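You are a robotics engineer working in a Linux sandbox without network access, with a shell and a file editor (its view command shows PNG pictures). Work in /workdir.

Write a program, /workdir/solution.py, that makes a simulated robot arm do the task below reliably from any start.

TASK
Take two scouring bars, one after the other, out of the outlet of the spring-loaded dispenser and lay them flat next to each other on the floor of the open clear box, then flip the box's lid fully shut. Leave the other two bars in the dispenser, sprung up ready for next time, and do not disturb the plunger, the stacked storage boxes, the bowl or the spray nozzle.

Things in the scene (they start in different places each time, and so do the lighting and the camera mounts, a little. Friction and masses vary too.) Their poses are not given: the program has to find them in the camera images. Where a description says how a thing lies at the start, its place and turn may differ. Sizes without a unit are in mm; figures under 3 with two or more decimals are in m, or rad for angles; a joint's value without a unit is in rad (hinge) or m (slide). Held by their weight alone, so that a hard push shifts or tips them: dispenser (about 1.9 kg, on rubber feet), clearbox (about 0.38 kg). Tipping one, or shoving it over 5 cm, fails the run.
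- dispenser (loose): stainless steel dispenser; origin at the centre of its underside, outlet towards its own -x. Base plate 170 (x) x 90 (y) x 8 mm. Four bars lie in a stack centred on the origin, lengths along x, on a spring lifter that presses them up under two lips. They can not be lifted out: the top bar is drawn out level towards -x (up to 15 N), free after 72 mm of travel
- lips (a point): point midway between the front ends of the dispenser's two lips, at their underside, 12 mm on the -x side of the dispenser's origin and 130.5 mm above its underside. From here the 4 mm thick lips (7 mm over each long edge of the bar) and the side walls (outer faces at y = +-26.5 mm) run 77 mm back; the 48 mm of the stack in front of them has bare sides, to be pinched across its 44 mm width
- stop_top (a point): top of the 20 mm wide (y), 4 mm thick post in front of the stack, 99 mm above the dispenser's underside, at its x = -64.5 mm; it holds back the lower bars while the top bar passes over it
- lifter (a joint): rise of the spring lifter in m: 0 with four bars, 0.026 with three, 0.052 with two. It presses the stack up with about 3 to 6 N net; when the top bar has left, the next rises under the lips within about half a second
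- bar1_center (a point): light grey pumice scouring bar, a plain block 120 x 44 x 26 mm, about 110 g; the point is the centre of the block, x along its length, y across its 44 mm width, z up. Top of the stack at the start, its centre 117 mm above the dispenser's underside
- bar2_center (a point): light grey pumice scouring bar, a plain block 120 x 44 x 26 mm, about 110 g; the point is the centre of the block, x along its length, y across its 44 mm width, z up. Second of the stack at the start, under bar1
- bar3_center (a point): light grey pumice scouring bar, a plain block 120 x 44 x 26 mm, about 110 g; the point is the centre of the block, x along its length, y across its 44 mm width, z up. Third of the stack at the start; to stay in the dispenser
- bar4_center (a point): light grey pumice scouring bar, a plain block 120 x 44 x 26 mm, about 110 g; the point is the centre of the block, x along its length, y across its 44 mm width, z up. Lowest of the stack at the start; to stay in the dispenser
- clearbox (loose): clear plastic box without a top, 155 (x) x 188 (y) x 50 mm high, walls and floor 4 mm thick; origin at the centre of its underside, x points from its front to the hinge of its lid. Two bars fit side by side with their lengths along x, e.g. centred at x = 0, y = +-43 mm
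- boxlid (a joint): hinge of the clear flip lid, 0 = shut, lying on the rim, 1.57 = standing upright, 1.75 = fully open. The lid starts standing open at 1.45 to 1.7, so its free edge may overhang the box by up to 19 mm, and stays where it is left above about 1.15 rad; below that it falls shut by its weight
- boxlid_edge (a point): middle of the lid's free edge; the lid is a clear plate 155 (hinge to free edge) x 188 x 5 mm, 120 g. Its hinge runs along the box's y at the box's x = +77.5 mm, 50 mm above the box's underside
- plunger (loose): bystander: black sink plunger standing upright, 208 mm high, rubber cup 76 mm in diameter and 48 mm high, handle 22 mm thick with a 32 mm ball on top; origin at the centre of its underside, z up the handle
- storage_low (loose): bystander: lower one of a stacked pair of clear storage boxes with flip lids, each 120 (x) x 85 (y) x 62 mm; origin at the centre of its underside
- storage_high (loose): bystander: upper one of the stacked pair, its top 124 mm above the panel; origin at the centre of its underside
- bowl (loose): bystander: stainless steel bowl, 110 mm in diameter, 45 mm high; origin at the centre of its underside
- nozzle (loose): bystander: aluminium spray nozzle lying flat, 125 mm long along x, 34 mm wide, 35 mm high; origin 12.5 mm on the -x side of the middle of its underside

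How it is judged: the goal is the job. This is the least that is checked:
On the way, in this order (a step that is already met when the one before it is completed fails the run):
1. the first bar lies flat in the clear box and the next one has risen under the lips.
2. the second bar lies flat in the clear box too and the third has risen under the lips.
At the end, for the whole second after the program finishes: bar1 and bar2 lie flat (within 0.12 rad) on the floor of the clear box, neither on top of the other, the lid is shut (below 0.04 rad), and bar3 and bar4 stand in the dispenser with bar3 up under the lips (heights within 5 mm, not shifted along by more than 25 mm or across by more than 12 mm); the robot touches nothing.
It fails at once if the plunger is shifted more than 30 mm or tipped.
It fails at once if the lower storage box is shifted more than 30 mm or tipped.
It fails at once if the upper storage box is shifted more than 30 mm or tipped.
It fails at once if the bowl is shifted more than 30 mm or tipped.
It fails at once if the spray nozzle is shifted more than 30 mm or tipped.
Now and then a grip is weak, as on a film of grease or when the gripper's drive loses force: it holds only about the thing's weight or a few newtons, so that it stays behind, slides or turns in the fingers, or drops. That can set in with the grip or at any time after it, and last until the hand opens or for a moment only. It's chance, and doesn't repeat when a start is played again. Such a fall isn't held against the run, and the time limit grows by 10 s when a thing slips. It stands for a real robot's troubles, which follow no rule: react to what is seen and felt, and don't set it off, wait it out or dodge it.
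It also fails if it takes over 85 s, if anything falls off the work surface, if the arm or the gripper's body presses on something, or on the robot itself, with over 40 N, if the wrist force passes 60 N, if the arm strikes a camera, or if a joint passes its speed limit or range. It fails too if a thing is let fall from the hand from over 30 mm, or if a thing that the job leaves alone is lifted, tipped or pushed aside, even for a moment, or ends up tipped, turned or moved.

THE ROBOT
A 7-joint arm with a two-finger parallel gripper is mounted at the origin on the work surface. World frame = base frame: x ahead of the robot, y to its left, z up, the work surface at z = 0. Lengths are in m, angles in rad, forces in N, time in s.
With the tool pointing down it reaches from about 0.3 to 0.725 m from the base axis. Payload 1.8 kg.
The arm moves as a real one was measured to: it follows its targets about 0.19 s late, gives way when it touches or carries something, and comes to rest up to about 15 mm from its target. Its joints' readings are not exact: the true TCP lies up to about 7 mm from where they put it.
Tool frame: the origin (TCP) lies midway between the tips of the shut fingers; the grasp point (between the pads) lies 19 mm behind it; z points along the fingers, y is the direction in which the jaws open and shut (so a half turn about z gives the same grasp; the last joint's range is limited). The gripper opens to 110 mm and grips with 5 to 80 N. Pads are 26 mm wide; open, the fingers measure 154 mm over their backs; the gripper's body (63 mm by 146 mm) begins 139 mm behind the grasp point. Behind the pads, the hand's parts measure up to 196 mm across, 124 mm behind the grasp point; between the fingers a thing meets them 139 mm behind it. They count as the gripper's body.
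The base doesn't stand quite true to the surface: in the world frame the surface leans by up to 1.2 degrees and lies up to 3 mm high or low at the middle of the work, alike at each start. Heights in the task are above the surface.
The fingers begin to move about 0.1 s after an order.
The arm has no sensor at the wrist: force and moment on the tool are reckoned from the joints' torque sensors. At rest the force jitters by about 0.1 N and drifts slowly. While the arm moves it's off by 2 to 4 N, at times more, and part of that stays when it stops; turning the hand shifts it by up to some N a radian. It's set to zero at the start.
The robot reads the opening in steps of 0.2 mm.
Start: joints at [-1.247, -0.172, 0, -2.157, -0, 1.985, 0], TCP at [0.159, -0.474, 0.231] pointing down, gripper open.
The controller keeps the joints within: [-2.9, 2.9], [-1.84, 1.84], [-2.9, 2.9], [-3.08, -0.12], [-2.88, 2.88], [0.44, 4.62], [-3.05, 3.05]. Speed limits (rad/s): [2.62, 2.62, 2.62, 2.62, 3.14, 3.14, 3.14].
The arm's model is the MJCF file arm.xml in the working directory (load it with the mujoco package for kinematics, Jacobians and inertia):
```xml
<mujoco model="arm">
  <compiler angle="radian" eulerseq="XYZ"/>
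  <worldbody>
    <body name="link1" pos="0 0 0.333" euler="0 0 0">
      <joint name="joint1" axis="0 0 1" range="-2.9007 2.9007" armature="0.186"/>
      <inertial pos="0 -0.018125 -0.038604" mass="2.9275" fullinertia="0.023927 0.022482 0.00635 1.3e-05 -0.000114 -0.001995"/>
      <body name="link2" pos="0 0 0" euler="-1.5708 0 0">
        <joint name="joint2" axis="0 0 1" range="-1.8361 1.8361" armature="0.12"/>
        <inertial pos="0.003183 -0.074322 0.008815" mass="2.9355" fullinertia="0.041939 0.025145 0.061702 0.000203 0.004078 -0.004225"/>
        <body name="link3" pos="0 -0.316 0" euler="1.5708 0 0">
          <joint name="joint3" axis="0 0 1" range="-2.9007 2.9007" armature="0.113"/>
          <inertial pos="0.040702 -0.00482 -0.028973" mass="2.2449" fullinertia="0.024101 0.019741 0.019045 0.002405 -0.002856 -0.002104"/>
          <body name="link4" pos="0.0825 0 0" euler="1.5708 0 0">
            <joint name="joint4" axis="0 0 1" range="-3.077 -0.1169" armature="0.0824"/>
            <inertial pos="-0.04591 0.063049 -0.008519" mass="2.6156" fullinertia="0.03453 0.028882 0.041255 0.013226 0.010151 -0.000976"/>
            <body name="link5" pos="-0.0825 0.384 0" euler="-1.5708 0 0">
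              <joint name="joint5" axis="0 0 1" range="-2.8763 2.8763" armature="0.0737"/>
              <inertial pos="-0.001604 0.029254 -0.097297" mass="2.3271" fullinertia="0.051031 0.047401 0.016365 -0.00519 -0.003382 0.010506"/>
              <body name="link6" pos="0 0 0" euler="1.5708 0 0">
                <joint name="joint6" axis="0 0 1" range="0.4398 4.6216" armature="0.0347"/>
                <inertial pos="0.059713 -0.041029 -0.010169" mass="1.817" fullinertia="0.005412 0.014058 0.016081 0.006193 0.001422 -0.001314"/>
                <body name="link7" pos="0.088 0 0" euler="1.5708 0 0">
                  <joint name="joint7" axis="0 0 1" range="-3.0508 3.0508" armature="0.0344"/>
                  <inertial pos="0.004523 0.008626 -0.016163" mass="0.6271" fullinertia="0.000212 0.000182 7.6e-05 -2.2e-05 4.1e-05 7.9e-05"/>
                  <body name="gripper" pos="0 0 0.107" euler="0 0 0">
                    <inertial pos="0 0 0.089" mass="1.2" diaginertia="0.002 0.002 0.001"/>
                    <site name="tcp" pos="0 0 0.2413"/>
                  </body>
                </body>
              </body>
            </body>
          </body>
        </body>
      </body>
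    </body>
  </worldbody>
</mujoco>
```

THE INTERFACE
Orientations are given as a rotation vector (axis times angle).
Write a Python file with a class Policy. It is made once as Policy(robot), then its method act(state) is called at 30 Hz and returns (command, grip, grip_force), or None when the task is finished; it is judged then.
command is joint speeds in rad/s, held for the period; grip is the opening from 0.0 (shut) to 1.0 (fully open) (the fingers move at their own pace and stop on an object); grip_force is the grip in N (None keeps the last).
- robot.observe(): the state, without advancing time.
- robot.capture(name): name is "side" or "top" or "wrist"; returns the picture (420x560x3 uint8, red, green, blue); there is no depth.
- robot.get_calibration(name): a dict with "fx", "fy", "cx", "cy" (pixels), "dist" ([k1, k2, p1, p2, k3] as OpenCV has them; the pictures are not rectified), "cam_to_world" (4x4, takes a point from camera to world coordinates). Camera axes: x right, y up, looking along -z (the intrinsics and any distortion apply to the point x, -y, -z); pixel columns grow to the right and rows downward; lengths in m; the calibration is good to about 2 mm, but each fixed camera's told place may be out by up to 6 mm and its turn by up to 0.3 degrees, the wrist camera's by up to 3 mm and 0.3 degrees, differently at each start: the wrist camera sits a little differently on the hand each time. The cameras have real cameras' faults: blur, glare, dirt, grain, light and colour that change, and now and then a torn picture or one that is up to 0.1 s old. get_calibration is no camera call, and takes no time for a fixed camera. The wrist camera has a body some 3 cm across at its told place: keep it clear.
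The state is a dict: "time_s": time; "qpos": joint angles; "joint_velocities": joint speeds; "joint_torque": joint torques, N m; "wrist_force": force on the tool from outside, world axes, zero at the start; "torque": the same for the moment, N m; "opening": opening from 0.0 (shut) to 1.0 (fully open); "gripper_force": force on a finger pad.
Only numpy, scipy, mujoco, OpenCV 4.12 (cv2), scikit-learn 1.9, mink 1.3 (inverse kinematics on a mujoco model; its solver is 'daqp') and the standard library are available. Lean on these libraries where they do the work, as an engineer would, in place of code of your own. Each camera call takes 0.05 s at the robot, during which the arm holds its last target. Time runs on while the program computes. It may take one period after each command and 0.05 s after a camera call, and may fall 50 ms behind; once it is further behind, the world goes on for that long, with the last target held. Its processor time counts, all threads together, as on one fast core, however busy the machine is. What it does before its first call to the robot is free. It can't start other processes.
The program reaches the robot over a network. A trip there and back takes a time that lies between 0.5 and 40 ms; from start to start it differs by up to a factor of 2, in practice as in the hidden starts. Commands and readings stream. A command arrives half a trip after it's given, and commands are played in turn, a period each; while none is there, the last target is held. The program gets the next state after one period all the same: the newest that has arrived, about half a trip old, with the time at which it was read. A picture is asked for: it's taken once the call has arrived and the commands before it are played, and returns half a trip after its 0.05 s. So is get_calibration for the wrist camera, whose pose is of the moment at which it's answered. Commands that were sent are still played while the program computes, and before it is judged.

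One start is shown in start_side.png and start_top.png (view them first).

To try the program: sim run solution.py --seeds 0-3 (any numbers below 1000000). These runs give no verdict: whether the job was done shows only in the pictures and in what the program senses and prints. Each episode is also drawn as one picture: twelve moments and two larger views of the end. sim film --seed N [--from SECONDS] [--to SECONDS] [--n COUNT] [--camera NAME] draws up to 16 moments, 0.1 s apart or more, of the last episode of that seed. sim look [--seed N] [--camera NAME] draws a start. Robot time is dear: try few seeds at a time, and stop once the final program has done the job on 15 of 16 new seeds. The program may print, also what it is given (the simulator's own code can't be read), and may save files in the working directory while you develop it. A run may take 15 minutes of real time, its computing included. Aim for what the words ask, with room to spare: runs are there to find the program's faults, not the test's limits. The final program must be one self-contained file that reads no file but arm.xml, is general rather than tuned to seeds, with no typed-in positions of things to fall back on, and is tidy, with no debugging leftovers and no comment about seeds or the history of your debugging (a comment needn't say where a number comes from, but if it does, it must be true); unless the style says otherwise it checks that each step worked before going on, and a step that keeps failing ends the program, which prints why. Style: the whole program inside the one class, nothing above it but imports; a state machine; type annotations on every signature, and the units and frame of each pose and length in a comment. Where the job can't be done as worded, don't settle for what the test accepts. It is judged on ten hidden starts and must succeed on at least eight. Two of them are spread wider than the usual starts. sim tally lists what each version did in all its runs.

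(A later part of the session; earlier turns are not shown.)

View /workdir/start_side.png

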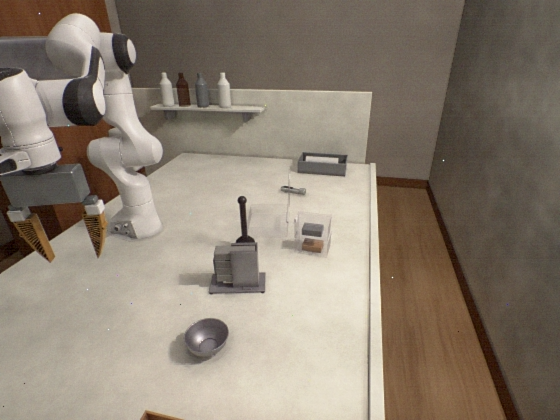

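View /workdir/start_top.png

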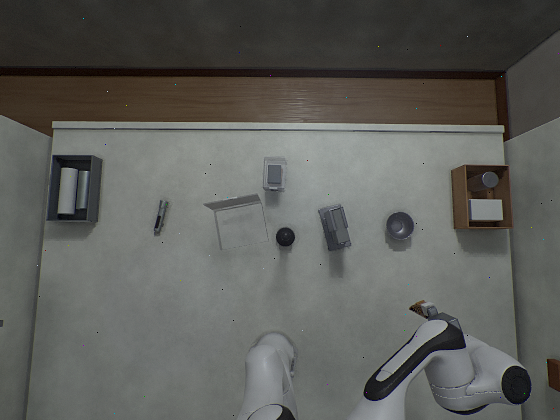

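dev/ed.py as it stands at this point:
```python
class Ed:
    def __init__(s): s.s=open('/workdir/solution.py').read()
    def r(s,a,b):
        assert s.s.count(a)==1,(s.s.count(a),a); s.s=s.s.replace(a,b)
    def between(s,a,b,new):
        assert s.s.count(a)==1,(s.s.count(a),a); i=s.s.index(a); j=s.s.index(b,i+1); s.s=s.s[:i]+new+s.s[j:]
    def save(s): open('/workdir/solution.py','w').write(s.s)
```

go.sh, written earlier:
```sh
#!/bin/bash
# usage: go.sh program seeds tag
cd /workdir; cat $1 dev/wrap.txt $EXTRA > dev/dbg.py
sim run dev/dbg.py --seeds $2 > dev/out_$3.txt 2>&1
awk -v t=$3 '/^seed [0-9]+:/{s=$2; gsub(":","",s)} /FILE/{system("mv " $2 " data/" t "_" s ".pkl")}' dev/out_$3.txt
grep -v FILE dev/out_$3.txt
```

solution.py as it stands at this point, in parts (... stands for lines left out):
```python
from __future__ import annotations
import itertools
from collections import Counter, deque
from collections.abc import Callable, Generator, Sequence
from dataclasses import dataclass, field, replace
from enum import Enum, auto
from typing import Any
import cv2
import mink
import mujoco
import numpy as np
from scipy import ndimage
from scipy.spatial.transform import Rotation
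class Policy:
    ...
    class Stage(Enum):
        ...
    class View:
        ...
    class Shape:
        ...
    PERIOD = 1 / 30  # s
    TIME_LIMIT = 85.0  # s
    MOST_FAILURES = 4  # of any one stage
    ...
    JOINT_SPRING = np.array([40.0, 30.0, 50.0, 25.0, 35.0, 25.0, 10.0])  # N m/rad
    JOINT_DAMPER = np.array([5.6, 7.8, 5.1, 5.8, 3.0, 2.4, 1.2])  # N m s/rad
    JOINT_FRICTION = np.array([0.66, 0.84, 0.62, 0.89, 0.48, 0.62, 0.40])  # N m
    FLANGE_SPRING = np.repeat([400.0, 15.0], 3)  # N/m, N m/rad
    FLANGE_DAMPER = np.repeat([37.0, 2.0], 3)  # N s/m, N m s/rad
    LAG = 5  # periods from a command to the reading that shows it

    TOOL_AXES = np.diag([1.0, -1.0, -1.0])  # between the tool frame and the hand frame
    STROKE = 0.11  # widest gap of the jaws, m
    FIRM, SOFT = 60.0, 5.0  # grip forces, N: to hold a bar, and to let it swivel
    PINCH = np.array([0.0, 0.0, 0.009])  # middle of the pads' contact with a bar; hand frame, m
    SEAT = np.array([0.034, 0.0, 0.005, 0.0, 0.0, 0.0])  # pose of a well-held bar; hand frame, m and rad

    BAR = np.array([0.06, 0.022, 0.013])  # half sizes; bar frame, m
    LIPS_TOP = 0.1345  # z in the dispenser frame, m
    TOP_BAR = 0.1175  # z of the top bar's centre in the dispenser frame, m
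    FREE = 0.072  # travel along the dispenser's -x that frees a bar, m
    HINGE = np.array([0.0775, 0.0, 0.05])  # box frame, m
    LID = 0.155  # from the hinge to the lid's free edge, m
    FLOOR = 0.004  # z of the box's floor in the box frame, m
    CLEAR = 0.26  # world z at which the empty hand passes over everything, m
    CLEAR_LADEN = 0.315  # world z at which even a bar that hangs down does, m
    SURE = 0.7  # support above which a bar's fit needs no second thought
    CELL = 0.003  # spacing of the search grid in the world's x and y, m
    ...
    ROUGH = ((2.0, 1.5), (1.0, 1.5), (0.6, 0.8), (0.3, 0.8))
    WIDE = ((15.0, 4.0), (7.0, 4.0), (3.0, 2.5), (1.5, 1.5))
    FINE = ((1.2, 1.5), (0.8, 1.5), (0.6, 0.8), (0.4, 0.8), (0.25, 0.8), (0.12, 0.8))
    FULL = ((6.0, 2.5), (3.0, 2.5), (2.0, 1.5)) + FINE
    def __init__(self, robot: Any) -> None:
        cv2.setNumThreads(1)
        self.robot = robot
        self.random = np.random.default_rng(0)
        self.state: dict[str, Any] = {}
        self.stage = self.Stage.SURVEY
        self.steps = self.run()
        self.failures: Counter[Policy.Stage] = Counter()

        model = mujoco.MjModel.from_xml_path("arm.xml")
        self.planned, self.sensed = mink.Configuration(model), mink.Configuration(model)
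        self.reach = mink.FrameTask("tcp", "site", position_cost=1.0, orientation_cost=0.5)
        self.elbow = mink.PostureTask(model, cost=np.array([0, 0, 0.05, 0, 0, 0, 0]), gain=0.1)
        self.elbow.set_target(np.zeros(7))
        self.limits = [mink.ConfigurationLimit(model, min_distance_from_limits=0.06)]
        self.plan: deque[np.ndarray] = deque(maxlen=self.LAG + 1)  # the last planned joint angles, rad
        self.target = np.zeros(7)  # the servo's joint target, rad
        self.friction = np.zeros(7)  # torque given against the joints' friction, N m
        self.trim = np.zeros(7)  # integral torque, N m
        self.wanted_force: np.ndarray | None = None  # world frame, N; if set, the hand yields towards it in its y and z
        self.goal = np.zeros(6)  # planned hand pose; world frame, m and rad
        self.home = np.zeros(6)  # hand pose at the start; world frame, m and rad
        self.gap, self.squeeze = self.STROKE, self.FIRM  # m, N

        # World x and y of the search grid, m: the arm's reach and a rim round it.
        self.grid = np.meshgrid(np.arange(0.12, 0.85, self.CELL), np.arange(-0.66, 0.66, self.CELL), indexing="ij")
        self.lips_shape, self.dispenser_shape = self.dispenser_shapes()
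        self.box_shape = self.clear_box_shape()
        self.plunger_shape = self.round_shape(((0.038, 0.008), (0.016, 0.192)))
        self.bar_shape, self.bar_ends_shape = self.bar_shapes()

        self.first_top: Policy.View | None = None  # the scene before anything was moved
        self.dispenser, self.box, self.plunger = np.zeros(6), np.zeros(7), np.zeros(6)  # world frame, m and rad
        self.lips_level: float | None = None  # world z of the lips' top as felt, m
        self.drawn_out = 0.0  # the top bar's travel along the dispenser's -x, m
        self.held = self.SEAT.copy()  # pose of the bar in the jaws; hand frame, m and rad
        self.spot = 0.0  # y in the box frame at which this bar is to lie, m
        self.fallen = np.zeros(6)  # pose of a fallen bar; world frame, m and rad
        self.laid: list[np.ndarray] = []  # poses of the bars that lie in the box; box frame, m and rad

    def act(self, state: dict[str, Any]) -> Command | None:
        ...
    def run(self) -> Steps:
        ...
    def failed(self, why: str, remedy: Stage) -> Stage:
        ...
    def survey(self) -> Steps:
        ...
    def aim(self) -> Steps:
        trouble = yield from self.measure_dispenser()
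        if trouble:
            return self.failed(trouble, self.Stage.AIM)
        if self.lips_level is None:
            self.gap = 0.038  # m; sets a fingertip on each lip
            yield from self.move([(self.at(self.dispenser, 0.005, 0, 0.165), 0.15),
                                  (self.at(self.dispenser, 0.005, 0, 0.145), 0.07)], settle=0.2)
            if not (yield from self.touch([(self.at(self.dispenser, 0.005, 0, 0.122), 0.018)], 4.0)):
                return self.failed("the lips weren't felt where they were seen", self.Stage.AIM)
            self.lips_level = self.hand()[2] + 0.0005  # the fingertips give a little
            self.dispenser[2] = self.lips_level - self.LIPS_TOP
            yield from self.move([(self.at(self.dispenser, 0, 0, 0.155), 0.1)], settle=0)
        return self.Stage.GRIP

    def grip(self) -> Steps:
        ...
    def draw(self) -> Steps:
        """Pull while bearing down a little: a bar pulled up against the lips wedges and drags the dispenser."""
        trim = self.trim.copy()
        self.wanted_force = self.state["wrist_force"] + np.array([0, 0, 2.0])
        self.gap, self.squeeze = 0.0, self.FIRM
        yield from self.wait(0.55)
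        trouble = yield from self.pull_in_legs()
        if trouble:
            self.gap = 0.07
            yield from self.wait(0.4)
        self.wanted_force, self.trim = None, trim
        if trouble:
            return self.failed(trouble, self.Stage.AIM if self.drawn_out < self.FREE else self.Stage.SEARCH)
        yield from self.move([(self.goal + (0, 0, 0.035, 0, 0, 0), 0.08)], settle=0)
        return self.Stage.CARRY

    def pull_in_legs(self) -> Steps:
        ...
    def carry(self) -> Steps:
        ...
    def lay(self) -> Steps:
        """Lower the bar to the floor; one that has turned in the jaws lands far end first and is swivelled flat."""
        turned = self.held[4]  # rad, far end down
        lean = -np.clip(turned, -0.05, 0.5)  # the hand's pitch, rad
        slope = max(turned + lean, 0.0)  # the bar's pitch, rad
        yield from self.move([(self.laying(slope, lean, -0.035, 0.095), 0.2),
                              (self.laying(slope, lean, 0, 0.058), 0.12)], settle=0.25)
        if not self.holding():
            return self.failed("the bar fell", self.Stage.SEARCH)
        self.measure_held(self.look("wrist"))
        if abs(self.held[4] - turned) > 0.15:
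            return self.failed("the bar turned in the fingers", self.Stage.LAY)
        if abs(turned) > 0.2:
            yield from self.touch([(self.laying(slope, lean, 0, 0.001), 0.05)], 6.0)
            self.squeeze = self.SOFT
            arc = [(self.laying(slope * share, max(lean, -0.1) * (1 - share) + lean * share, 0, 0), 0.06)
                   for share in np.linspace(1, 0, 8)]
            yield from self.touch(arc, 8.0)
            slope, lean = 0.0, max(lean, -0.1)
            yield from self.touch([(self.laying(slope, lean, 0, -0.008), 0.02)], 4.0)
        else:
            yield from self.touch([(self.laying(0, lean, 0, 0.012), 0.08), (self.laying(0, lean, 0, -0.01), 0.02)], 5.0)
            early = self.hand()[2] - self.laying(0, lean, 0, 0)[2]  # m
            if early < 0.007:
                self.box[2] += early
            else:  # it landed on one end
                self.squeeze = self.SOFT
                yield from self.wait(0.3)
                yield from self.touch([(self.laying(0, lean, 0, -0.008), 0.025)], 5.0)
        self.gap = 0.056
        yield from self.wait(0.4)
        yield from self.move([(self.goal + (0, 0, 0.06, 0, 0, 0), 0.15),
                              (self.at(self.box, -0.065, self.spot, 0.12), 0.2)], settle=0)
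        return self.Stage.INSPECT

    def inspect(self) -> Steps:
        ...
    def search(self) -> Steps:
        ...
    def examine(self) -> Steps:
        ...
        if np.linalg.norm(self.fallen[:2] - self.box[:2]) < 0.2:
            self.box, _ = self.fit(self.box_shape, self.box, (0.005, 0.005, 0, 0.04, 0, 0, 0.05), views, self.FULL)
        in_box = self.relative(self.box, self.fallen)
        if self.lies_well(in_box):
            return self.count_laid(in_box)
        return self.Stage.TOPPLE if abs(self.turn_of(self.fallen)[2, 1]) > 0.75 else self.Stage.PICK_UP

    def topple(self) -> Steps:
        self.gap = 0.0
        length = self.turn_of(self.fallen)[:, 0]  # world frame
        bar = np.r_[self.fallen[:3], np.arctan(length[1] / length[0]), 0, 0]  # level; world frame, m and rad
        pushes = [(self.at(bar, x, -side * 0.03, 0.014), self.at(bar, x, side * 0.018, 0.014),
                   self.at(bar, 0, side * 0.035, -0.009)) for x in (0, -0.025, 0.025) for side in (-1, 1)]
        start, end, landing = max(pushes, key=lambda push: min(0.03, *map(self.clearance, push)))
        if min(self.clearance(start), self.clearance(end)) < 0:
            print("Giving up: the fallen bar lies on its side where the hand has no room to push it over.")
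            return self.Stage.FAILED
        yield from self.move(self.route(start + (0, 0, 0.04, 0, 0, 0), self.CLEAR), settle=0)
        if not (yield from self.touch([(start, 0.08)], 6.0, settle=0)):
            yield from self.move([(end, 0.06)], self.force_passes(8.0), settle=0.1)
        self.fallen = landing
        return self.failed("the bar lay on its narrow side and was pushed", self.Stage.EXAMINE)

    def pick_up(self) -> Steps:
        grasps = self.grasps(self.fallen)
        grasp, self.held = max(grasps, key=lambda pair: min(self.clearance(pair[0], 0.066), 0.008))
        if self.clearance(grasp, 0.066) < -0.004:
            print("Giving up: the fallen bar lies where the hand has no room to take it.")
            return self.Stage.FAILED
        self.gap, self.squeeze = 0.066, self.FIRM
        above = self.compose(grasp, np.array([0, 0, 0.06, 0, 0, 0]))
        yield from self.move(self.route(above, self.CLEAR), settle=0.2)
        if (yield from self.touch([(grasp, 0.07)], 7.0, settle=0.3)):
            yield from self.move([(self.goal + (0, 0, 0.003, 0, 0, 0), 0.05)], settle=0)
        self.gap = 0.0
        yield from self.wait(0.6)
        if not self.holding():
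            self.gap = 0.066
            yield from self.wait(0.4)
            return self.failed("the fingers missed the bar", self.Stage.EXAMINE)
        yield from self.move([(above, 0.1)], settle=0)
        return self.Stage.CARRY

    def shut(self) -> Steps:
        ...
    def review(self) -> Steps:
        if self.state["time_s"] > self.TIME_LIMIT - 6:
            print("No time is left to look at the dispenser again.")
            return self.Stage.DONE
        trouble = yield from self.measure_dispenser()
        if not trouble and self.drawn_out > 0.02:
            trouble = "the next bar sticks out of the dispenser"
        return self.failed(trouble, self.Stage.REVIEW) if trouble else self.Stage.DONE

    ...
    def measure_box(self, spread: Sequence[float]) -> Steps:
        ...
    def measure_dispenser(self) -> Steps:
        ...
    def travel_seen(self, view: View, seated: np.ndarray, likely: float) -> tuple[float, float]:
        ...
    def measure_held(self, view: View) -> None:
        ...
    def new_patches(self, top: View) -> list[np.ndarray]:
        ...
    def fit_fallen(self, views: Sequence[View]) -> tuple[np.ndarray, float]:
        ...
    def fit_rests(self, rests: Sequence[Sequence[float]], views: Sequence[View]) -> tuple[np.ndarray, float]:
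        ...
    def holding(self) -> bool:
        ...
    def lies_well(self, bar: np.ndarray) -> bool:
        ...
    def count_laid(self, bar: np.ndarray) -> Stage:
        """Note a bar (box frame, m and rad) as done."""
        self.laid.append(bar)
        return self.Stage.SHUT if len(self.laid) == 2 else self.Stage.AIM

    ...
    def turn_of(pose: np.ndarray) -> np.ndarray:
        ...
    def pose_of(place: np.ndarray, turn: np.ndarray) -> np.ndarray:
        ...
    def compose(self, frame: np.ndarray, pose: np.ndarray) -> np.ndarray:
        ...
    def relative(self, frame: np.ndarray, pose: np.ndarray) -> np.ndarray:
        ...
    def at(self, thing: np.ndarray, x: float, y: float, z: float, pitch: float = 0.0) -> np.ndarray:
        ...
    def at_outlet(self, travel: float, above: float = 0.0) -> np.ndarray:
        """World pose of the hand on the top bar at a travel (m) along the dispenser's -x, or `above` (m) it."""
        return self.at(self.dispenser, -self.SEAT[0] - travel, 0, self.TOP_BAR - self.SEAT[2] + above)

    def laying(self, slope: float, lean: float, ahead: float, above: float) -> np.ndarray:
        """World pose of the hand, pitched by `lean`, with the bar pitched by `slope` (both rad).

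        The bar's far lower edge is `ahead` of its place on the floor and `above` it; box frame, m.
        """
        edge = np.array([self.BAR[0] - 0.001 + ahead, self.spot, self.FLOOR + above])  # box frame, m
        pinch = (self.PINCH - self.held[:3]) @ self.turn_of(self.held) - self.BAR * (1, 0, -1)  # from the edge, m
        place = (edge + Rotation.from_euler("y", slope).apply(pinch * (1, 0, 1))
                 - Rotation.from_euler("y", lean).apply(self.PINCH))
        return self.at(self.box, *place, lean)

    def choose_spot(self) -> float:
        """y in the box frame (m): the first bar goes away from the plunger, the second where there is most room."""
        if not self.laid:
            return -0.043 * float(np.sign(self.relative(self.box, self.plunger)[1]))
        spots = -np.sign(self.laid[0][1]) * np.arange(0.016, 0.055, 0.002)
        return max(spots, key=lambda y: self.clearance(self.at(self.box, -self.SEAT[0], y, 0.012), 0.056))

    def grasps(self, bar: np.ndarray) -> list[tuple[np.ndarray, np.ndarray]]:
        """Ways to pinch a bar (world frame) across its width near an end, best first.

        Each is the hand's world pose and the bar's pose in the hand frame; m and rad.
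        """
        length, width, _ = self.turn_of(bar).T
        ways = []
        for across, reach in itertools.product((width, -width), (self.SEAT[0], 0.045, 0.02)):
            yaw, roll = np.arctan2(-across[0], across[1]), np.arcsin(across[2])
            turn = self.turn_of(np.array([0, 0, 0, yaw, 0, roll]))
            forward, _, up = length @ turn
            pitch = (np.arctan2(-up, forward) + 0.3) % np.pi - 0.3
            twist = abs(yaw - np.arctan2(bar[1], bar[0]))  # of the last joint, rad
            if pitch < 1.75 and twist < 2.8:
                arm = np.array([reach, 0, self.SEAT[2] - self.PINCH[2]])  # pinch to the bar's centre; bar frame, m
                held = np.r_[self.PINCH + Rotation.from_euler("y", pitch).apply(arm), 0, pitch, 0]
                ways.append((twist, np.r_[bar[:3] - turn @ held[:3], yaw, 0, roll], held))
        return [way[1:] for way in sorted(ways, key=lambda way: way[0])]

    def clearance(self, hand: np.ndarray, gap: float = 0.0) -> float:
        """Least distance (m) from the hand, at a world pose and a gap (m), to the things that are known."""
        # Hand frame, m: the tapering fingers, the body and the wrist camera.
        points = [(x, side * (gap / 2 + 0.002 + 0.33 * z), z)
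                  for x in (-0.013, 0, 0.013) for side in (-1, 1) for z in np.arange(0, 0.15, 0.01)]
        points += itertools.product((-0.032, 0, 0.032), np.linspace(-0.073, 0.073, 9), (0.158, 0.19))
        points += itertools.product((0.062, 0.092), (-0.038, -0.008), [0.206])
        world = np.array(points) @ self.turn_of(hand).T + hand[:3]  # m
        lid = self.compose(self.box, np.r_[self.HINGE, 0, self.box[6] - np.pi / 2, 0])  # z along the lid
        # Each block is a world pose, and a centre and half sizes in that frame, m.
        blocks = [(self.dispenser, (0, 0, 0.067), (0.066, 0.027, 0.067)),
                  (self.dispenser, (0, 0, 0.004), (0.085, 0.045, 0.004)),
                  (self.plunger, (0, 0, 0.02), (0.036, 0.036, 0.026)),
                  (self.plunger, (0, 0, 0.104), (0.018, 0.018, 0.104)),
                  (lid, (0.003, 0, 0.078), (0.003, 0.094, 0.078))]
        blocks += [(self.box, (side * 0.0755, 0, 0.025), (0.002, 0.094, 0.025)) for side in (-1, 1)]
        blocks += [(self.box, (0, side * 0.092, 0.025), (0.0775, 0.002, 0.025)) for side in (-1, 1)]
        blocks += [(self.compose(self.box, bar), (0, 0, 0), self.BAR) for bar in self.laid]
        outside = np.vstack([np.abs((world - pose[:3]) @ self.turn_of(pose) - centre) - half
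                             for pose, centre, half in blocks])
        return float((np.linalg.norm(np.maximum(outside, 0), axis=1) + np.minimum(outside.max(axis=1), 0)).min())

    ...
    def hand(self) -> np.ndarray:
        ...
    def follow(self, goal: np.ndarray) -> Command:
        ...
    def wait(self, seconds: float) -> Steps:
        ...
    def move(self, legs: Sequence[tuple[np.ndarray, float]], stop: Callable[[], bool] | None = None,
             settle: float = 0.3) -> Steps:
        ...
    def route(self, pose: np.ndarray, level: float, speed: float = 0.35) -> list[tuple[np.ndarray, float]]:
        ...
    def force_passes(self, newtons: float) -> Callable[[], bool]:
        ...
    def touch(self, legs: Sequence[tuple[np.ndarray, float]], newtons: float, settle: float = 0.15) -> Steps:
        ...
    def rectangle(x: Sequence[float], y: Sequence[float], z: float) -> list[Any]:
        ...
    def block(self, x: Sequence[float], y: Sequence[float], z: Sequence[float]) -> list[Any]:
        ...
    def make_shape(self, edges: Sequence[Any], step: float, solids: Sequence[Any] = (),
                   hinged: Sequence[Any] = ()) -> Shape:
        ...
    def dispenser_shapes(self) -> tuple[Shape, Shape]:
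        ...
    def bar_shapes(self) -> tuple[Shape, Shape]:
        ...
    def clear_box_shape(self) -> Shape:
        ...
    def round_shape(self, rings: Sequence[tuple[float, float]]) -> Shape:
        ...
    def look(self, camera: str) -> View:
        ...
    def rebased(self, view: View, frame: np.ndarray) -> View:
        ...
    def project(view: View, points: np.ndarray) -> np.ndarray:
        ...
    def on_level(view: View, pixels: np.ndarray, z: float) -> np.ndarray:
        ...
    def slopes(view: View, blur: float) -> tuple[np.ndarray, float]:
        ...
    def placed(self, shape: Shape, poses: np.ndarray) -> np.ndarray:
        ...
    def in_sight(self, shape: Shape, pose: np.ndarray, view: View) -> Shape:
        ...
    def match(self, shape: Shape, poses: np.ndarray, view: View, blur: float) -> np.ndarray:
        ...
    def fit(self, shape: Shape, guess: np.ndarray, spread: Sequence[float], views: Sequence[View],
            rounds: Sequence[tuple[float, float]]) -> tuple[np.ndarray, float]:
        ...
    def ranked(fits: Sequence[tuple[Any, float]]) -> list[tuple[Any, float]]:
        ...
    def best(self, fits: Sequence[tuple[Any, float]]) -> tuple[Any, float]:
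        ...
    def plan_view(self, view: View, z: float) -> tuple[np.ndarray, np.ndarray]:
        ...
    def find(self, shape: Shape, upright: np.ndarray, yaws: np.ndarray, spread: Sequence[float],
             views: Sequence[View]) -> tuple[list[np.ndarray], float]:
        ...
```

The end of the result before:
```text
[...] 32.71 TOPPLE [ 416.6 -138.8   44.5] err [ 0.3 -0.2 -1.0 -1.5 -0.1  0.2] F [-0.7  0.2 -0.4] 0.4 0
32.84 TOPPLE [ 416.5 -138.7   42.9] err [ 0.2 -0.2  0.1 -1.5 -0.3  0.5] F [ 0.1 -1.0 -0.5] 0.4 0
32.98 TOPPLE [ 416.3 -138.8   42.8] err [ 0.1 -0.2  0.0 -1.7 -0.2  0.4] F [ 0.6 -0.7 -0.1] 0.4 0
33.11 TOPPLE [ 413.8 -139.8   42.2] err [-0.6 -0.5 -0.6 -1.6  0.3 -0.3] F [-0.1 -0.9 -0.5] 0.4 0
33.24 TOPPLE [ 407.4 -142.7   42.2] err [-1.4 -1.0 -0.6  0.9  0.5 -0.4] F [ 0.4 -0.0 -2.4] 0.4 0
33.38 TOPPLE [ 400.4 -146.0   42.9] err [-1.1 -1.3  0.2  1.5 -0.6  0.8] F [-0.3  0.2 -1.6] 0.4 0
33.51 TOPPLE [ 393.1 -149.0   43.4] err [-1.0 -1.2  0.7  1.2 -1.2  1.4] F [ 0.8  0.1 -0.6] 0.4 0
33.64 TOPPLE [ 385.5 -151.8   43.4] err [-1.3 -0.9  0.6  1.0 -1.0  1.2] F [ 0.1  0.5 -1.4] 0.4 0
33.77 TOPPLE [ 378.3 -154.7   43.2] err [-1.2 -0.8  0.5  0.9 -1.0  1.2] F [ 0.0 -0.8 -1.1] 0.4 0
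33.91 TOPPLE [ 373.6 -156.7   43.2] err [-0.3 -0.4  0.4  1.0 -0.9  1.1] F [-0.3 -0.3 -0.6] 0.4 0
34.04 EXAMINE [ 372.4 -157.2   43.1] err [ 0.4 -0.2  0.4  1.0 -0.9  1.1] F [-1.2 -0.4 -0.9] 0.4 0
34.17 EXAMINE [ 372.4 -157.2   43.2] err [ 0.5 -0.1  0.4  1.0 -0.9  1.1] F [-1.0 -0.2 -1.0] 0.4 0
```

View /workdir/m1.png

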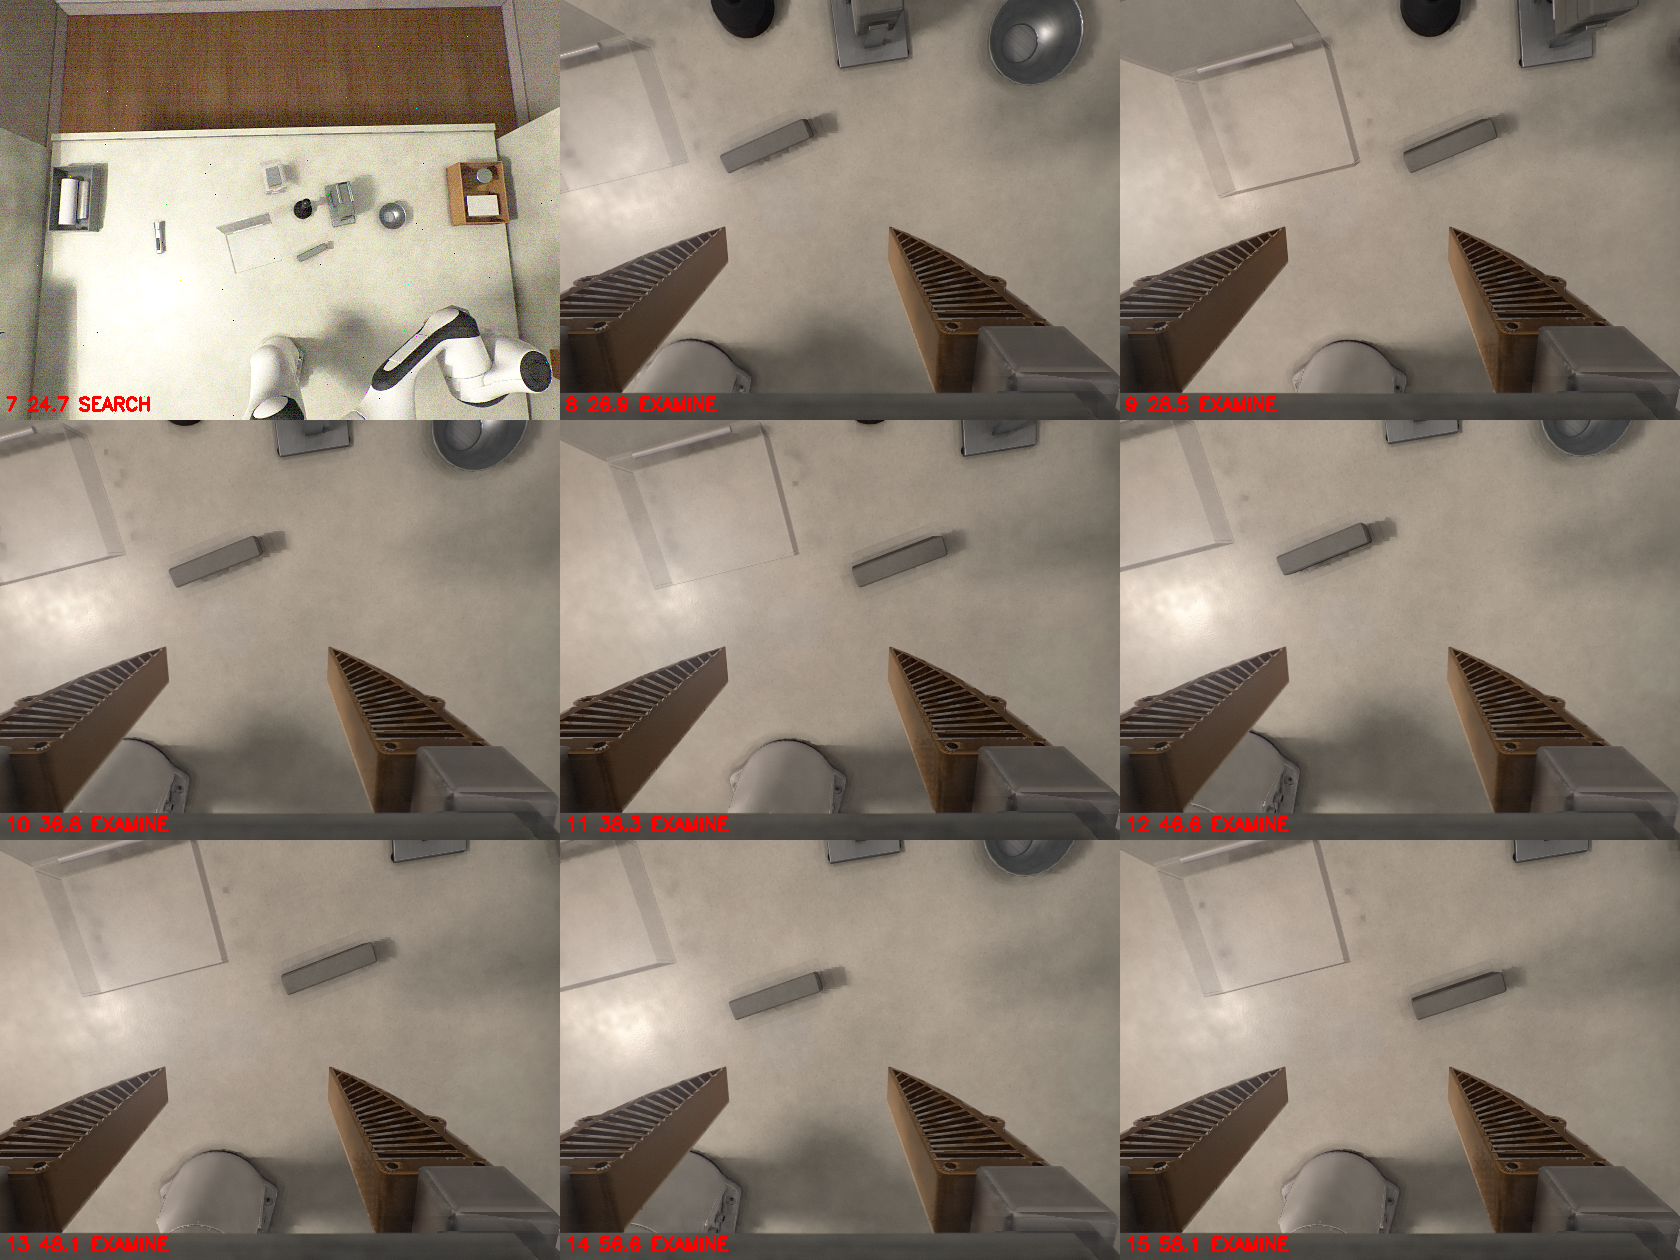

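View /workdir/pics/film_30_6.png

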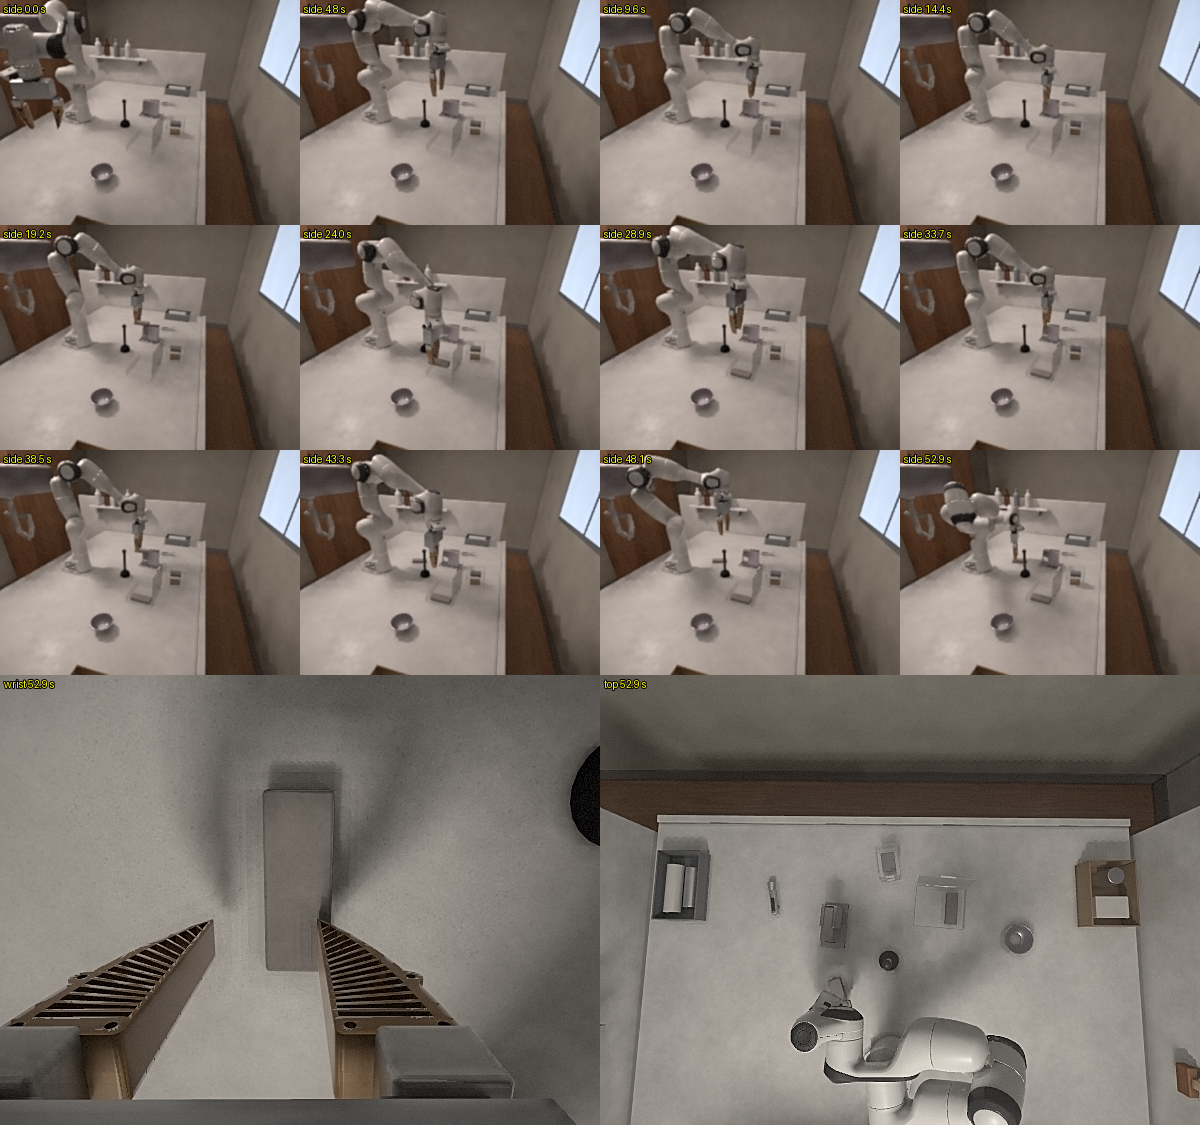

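```bash
cd /workdir; cat > dev/e5.py <<'E'
from ed import Ed
e=Ed()
e.r("cost=np.array([0, 0, 0.05, 0, 0, 0, 0]), gain=0.1","cost=np.array([0, 0, 1.0, 0, 0, 0, 0])")
e.r('''        trouble = yield from self.measure_dispenser()
        if trouble:
            return self.failed(trouble, self.Stage.AIM)
''','''        drawn_before = self.drawn_out
        trouble = yield from self.measure_dispenser()
        if trouble:
            return self.failed(trouble, self.Stage.AIM)
        if self.drawn_out < min(drawn_before - 0.015, 0.006):
            return self.failed("the half-drawn bar is gone", self.Stage.SEARCH)
''')
e.between("        trouble = yield from self.pull_in_legs()","    def carry",'''        trouble = yield from self.pull(0.028, first=True)
        for _ in range(3):
            if not trouble and self.drawn_out < self.FREE + 0.004:
                trouble = yield from self.pull(self.FREE, first=False)
        if trouble or self.drawn_out < self.FREE + 0.004:
            self.gap = 0.07
            yield from self.wait(0.3)
            self.wanted_force, self.trim = None, trim
            return self.failed(trouble or "the bar doesn't come free", self.Stage.AIM)
        self.wanted_force, self.trim = None, trim
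        yield from self.move([(self.goal + (0, 0, 0.035, 0, 0, 0), 0.1)], settle=0)
        return self.Stage.CARRY

    def pull(self, most: float, first: bool) -> Steps:
        """Pull the bar towards its release by at most a length (m), and look; returns what went wrong, if anything."""
        jammed = self.force_passes(18.0)

        def pulled() -> float:
            """The hand's travel along the dispenser's -x, m."""
            return float(-self.relative(self.dispenser, self.hand())[0] - self.SEAT[0])

        def felt() -> str | None:
            if not self.holding():
                return "the bar isn't between the fingers"
            if self.state["gripper_force"] < self.FIRM / 2 and pulled() < self.FREE - 0.02:
                return "the grip has gone weak"
            return "the bar is jammed" if jammed() else None

        travel = pulled() + min(most, self.FREE + 0.01 - self.drawn_out)  # m
        if not (yield from self.move([(self.at_outlet(travel), 0.05)], lambda: bool(felt()), settle=0.2)):
            return felt()
        view = self.look("wrist")
        if first and self.drawn_out < 0.02:  # further out, too little of the lips is in the picture
            shift, _ = self.fit(self.lips_shape, np.zeros(6), (0.008, 0.002, 0.001, 0.01, 0, 0),
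                                [self.rebased(view, self.dispenser)], self.FULL)
            if shift[0] < -0.01:
                self.dispenser = self.compose(self.dispenser, shift)
                return "the dispenser came along"
        seated = self.SEAT + (pulled(), 0, 0, 0, 0, 0)  # the bar at no travel; hand frame, m and rad
        self.drawn_out, _ = self.travel_seen(self.rebased(view, self.hand()), seated, pulled())
        self.held[0] = seated[0] - self.drawn_out
        if self.held[0] > self.SEAT[0] + 0.009 and self.drawn_out < self.FREE - 0.003:
            return "the bar stays behind in the fingers"
        return None

''')
e.r('''        self.laid.append(bar)
''','''        self.laid.append(bar)
        self.drawn_out = 0.0
''')
e.r("slope = max(turned + lean, 0.0)","slope = turned + lean")
e.r("        if abs(turned) > 0.2:\n","        if turned > 0.2:\n")
e.between("            yield from self.touch([(self.laying(0, lean, 0, 0.012)","            if early <",'''            yield from self.touch([(self.laying(slope, lean, 0, 0.012), 0.08),
                                   (self.laying(slope, lean, 0, -0.01), 0.02)], 5.0)
            early = self.hand()[2] - self.laying(0, lean, 0, 0)[2]  # m
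''')
e.r("""        The bar's far lower edge is `ahead` of its place on the floor and `above` it; box frame, m.
        \"\"\"
""","""        The bar's far lower edge is `ahead` of its place, and its lowest edge `above` the floor; box frame, m.
        \"\"\"
        above += 2 * self.BAR[0] * max(-np.sin(slope), 0)
""")
e.between("    def topple","        self.fallen = landing",'''    def topple(self) -> Steps:
        """Push with the flat side of the shut fingers, rising meanwhile: a level push only slides the bar."""
        self.gap = 0.0
        length = self.turn_of(self.fallen)[:, 0]  # world frame
        heading = np.arctan(-length[0] / length[1])  # across the bar; world frame, rad
        frame = np.r_[self.fallen[:2], self.box[2], heading, 0, 0]  # under the bar, x across it; world frame, m and rad
        pushes = [(self.reachable(self.at(frame, -side * 0.034, y, 0.014)),
                   self.reachable(self.at(frame, side * 0.012, y, 0.044)),
                   self.at(frame, side * 0.036, 0, 0.015) + (0, 0, 0, np.pi / 2, 0, 0))
                  for y in (0, -0.02, 0.02) for side in (1, -1)]
        start, end, landing = max(pushes, key=lambda push: min(self.clearance(push[0]), self.clearance(push[1]), 0.01)
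                                  + 0.2 * min(self.clearance(push[2]), 0.03))
        if min(self.clearance(start), self.clearance(end)) < 0:
            print("Giving up: the fallen bar lies on its side where the hand has no room to push it over.")
            return self.Stage.FAILED
        yield from self.move(self.route(start + (0, 0, 0.05, 0, 0, 0), self.CLEAR), settle=0)
        if not (yield from self.touch([(start, 0.1)], 6.0, settle=0)):
            yield from self.move([(end, 0.07)], self.force_passes(8.0), settle=0.1)
''')
e.between("        grasps = self.grasps(self.fallen)","            print(\"Giving up: the fallen bar lies where",'''        grasps = self.grasps(self.fallen)
        if grasps:
            grasp, self.held = max(grasps, key=lambda pair: min(self.clearance(pair[0], 0.066), 0.008))
        if not grasps or self.clearance(grasp, 0.066) < -0.004:
''')
e.between("    def grasps","    def clearance",'''    def reachable(self, hand: np.ndarray) -> np.ndarray:
        """A low hand pose (world frame, m and rad), leant away from the base if the elbow can't fold so far."""
        radius = np.hypot(*hand[:2])  # m
        lean = np.arcsin(max(self.NEAREST - radius, 0) / self.WRIST)  # rad
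        turn = Rotation.from_rotvec(lean * np.array([-hand[1], hand[0], 0]) / radius).as_matrix() @ self.turn_of(hand)
        pose = self.pose_of(hand[:3], turn)
        pose[3] += 2 * np.pi * np.round((hand[3] - pose[3]) / (2 * np.pi))
        return pose

    def grasps(self, bar: np.ndarray) -> list[tuple[np.ndarray, np.ndarray]]:
        """Ways to pinch a bar (world frame) across its width near an end, best first.

        Each is the hand's world pose and the bar's pose in the hand frame; m and rad.
        """
        length, width, _ = self.turn_of(bar).T
        ways = []
        for side, end, reach in itertools.product((1, -1), (1, -1), (self.SEAT[0], 0.045, 0.02)):
            forward, across = end * length, side * width
            arm = np.array([reach, 0, self.SEAT[2] - self.PINCH[2]])  # pinch to the bar's centre; bar frame, m
            pinch = bar[:3] - np.column_stack([forward, across, np.cross(forward, across)]) @ arm  # world frame, m
            bearing = np.arctan2(pinch[1], pinch[0])
            twist = (np.arctan2(-across[0], across[1]) - bearing + np.pi) % (2 * np.pi) - np.pi  # last joint's, rad
            upright = np.r_[pinch, bearing + twist, 0, np.arcsin(across[2])]
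            hand = self.reachable(upright)
            hand[:3] -= self.turn_of(hand) @ self.PINCH
            ahead, _, up = forward @ self.turn_of(hand)
            pitch, lean = np.arctan2(-up, ahead), np.linalg.norm(hand[4:] - upright[4:])
            if -0.4 < pitch < 1.75 and abs(twist) < 2.9 and lean < 0.4:
                held = np.r_[self.PINCH + Rotation.from_euler("y", pitch).apply(arm), 0, pitch, 0]
                awkward = abs(twist) + 12 * lean + 10 * max(-pitch, 0) + 100 * abs(reach - self.SEAT[0])
                ways.append(((hand, held), -awkward))
        return [way for way, _ in self.ranked(ways)]

''')
e.r("    STROKE = 0.11","    NEAREST = 0.325  # least distance from the base axis of a low hand that points down, m\n    WRIST = 0.348  # from the TCP up to the wrist's pitch axis, m\n    STROKE = 0.11")
e.save()
E
python dev/e5.py; sed -i 's/^        if s.stage != s.last:/        if s.stage != s.last:/' dev/wrap.txt; EXTRA=dev/drop.txt dev/go.sh solution.py 6,9 f
cat > dev/turn.txt <<'E'
_Q = Policy
class Policy(_Q):
    def inject(s, out):
        if s.stage.name == 'CARRY' and 0.8 < s.state['time_s'] - s.t0 < 2.0 and not sum(s.failures.values()):
            return out[0], (0.04365, 0.04385)[len(s.laid)] / .11, 5.0
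        return out
E
EXTRA=dev/turn.txt dev/go.sh solution.py 10 g; grep -E "held" dev/out_g.txt
```

```text
seed 6: stopped at 85.00 s: out of time (85.0 s, 3.53 s of it while the program computed)
  peaks (forces smoothed over 0.04 s; joint_speed as a share of its limit): {'wrist_N': 18.45, 'joint_speed': 0.62}
  printed:
    DROPPED 38.6583 [ 0.368  0.228  0.224 -0.094 -0.002  0.001]
    41.1 s, CARRY: the bar fell; on to SEARCH.
    fallen (array([ 0.21 ,  0.188,  0.018, -2.885,  0.085,  0.   ]), 0.5811412334442139)
    59.4 s, PICK_UP: the fingers missed the bar; on to EXAMINE.
    fallen (array([ 0.202,  0.181,  0.031, -2.367, -0.198,  0.   ]), 0.6163913607597351)
    71.4 s, PICK_UP: the fingers missed the bar; on to EXAMINE.
    fallen (array([ 0.197,  0.18 ,  0.019, -2.423,  0.   ,  0.   ]), 0.5719715142250061)
seed 9: ran (72.67 s, 2.58 s of it while the program computed)
  peaks (forces smoothed over 0.04 s; joint_speed as a share of its limit): {'wrist_N': 8.96, 'joint_speed': 0.55}
  printed:
    DROPPED 19.4667 [ 0.437 -0.197  0.32   0.16  -0.004  0.   ]
    21.4 s, CARRY: the bar fell; on to SEARCH.
    fallen (array([ 0.436, -0.179,  0.019, -3.048,  0.   ,  0.   ]), 0.710984148979187)
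    Done: two bars lie in the box and its lid is shut.
seed 6 drawn, picture: /workdir/pics/film_32_6.png
seed 9 drawn, picture: /workdir/pics/film_32_9.png
2 run
seed 10: ran (75.17 s, 2.92 s of it while the program computed)
  peaks (forces smoothed over 0.04 s; joint_speed as a share of its limit): {'wrist_N': 6.01, 'joint_speed': 0.53}
  printed:
    22.6 s, CARRY: the bar fell; on to SEARCH.
    fallen (array([ 0.39 ,  0.107,  0.016, -2.981,  0.   ,  0.   ]), 0.7444671773910523)
    Done: two bars lie in the box and its lid is shut.
seed 10 drawn, picture: /workdir/pics/film_33_10.png
1 run
    ~ 0.0 SURVEY held [0.034 0.005 0.   ] out 0.0000 spot 0.000 None
    ~ 5.7 AIM held [0.034 0.005 0.   ] out 0.0000 spot 0.000 None
    ~ 12.2 GRIP held [0.034 0.005 0.   ] out -0.0005 spot 0.000 0.13662543762260762
    ~ 14.3 DRAW held [0.034 0.005 0.   ] out -0.0005 spot 0.000 0.13662543762260762
    ~ 18.9 CARRY held [0.032 0.005 0.   ] out 0.0830 spot -0.043 0.13662543762260762
    ~ 22.6 SEARCH held [0.032 0.005 0.   ] out 0.0830 spot -0.043 0.13662543762260762
    ~ 24.6 EXAMINE held [0.032 0.005 0.   ] out 0.0830 spot -0.043 0.13662543762260762
    ~ 28.4 PICK_UP held [ 0.045  0.005 -0.   ] out 0.0830 spot -0.043 0.13662543762260762
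    ~ 34.5 CARRY held [ 0.045  0.005 -0.   ] out 0.0830 spot -0.043 0.13662543762260762
    ~ 9 measure_held [ 0.045  0.002  0.    -0.001 -0.033  0.   ] 0.83
    ~ 37.9 LAY held [ 0.045  0.005 -0.   ] out 0.0830 spot -0.043 0.13662543762260762
    ~ 10 measure_held [ 0.044  0.002  0.001 -0.001 -0.044  0.   ] 0.85
    ~ 43.1 INSPECT held [ 0.044  0.005 -0.   ] out 0.0830 spot -0.043 0.13662543762260762
    ~ 44.5 AIM held [ 0.044  0.005 -0.   ] out 0.0000 spot -0.043 0.13662543762260762
    ~ 47.6 GRIP held [0.034 0.005 0.   ] out 0.0015 spot -0.043 0.13662543762260762
    ~ 50.1 DRAW held [0.034 0.005 0.   ] out 0.0015 spot -0.043 0.13662543762260762
    ~ 54.7 CARRY held [0.032 0.005 0.   ] out 0.0845 spot 0.030 0.13662543762260762
    ~ 15 measure_held [ 0.033  0.     0.004 -0.007 -0.038  0.   ] 0.79
    ~ 58.1 LAY held [0.033 0.005 0.   ] out 0.0845 spot 0.030 0.13662543762260762
    ~ 16 measure_held [ 0.034  0.     0.005 -0.005 -0.05   0.   ] 0.79
    ~ 62.9 INSPECT held [0.034 0.005 0.   ] out 0.0845 spot 0.030 0.13662543762260762
    ~ 64.3 SHUT held [0.034 0.005 0.   ] out 0.0000 spot 0.030 0.13662543762260762
    ~ 70.7 REVIEW held [0.034 0.005 0.   ] out 0.0000 spot 0.030 0.13662543762260762
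    ~ 73.4 DONE held [0.034 0.005 0.   ] out 0.0025 spot 0.030 0.13662543762260762
```

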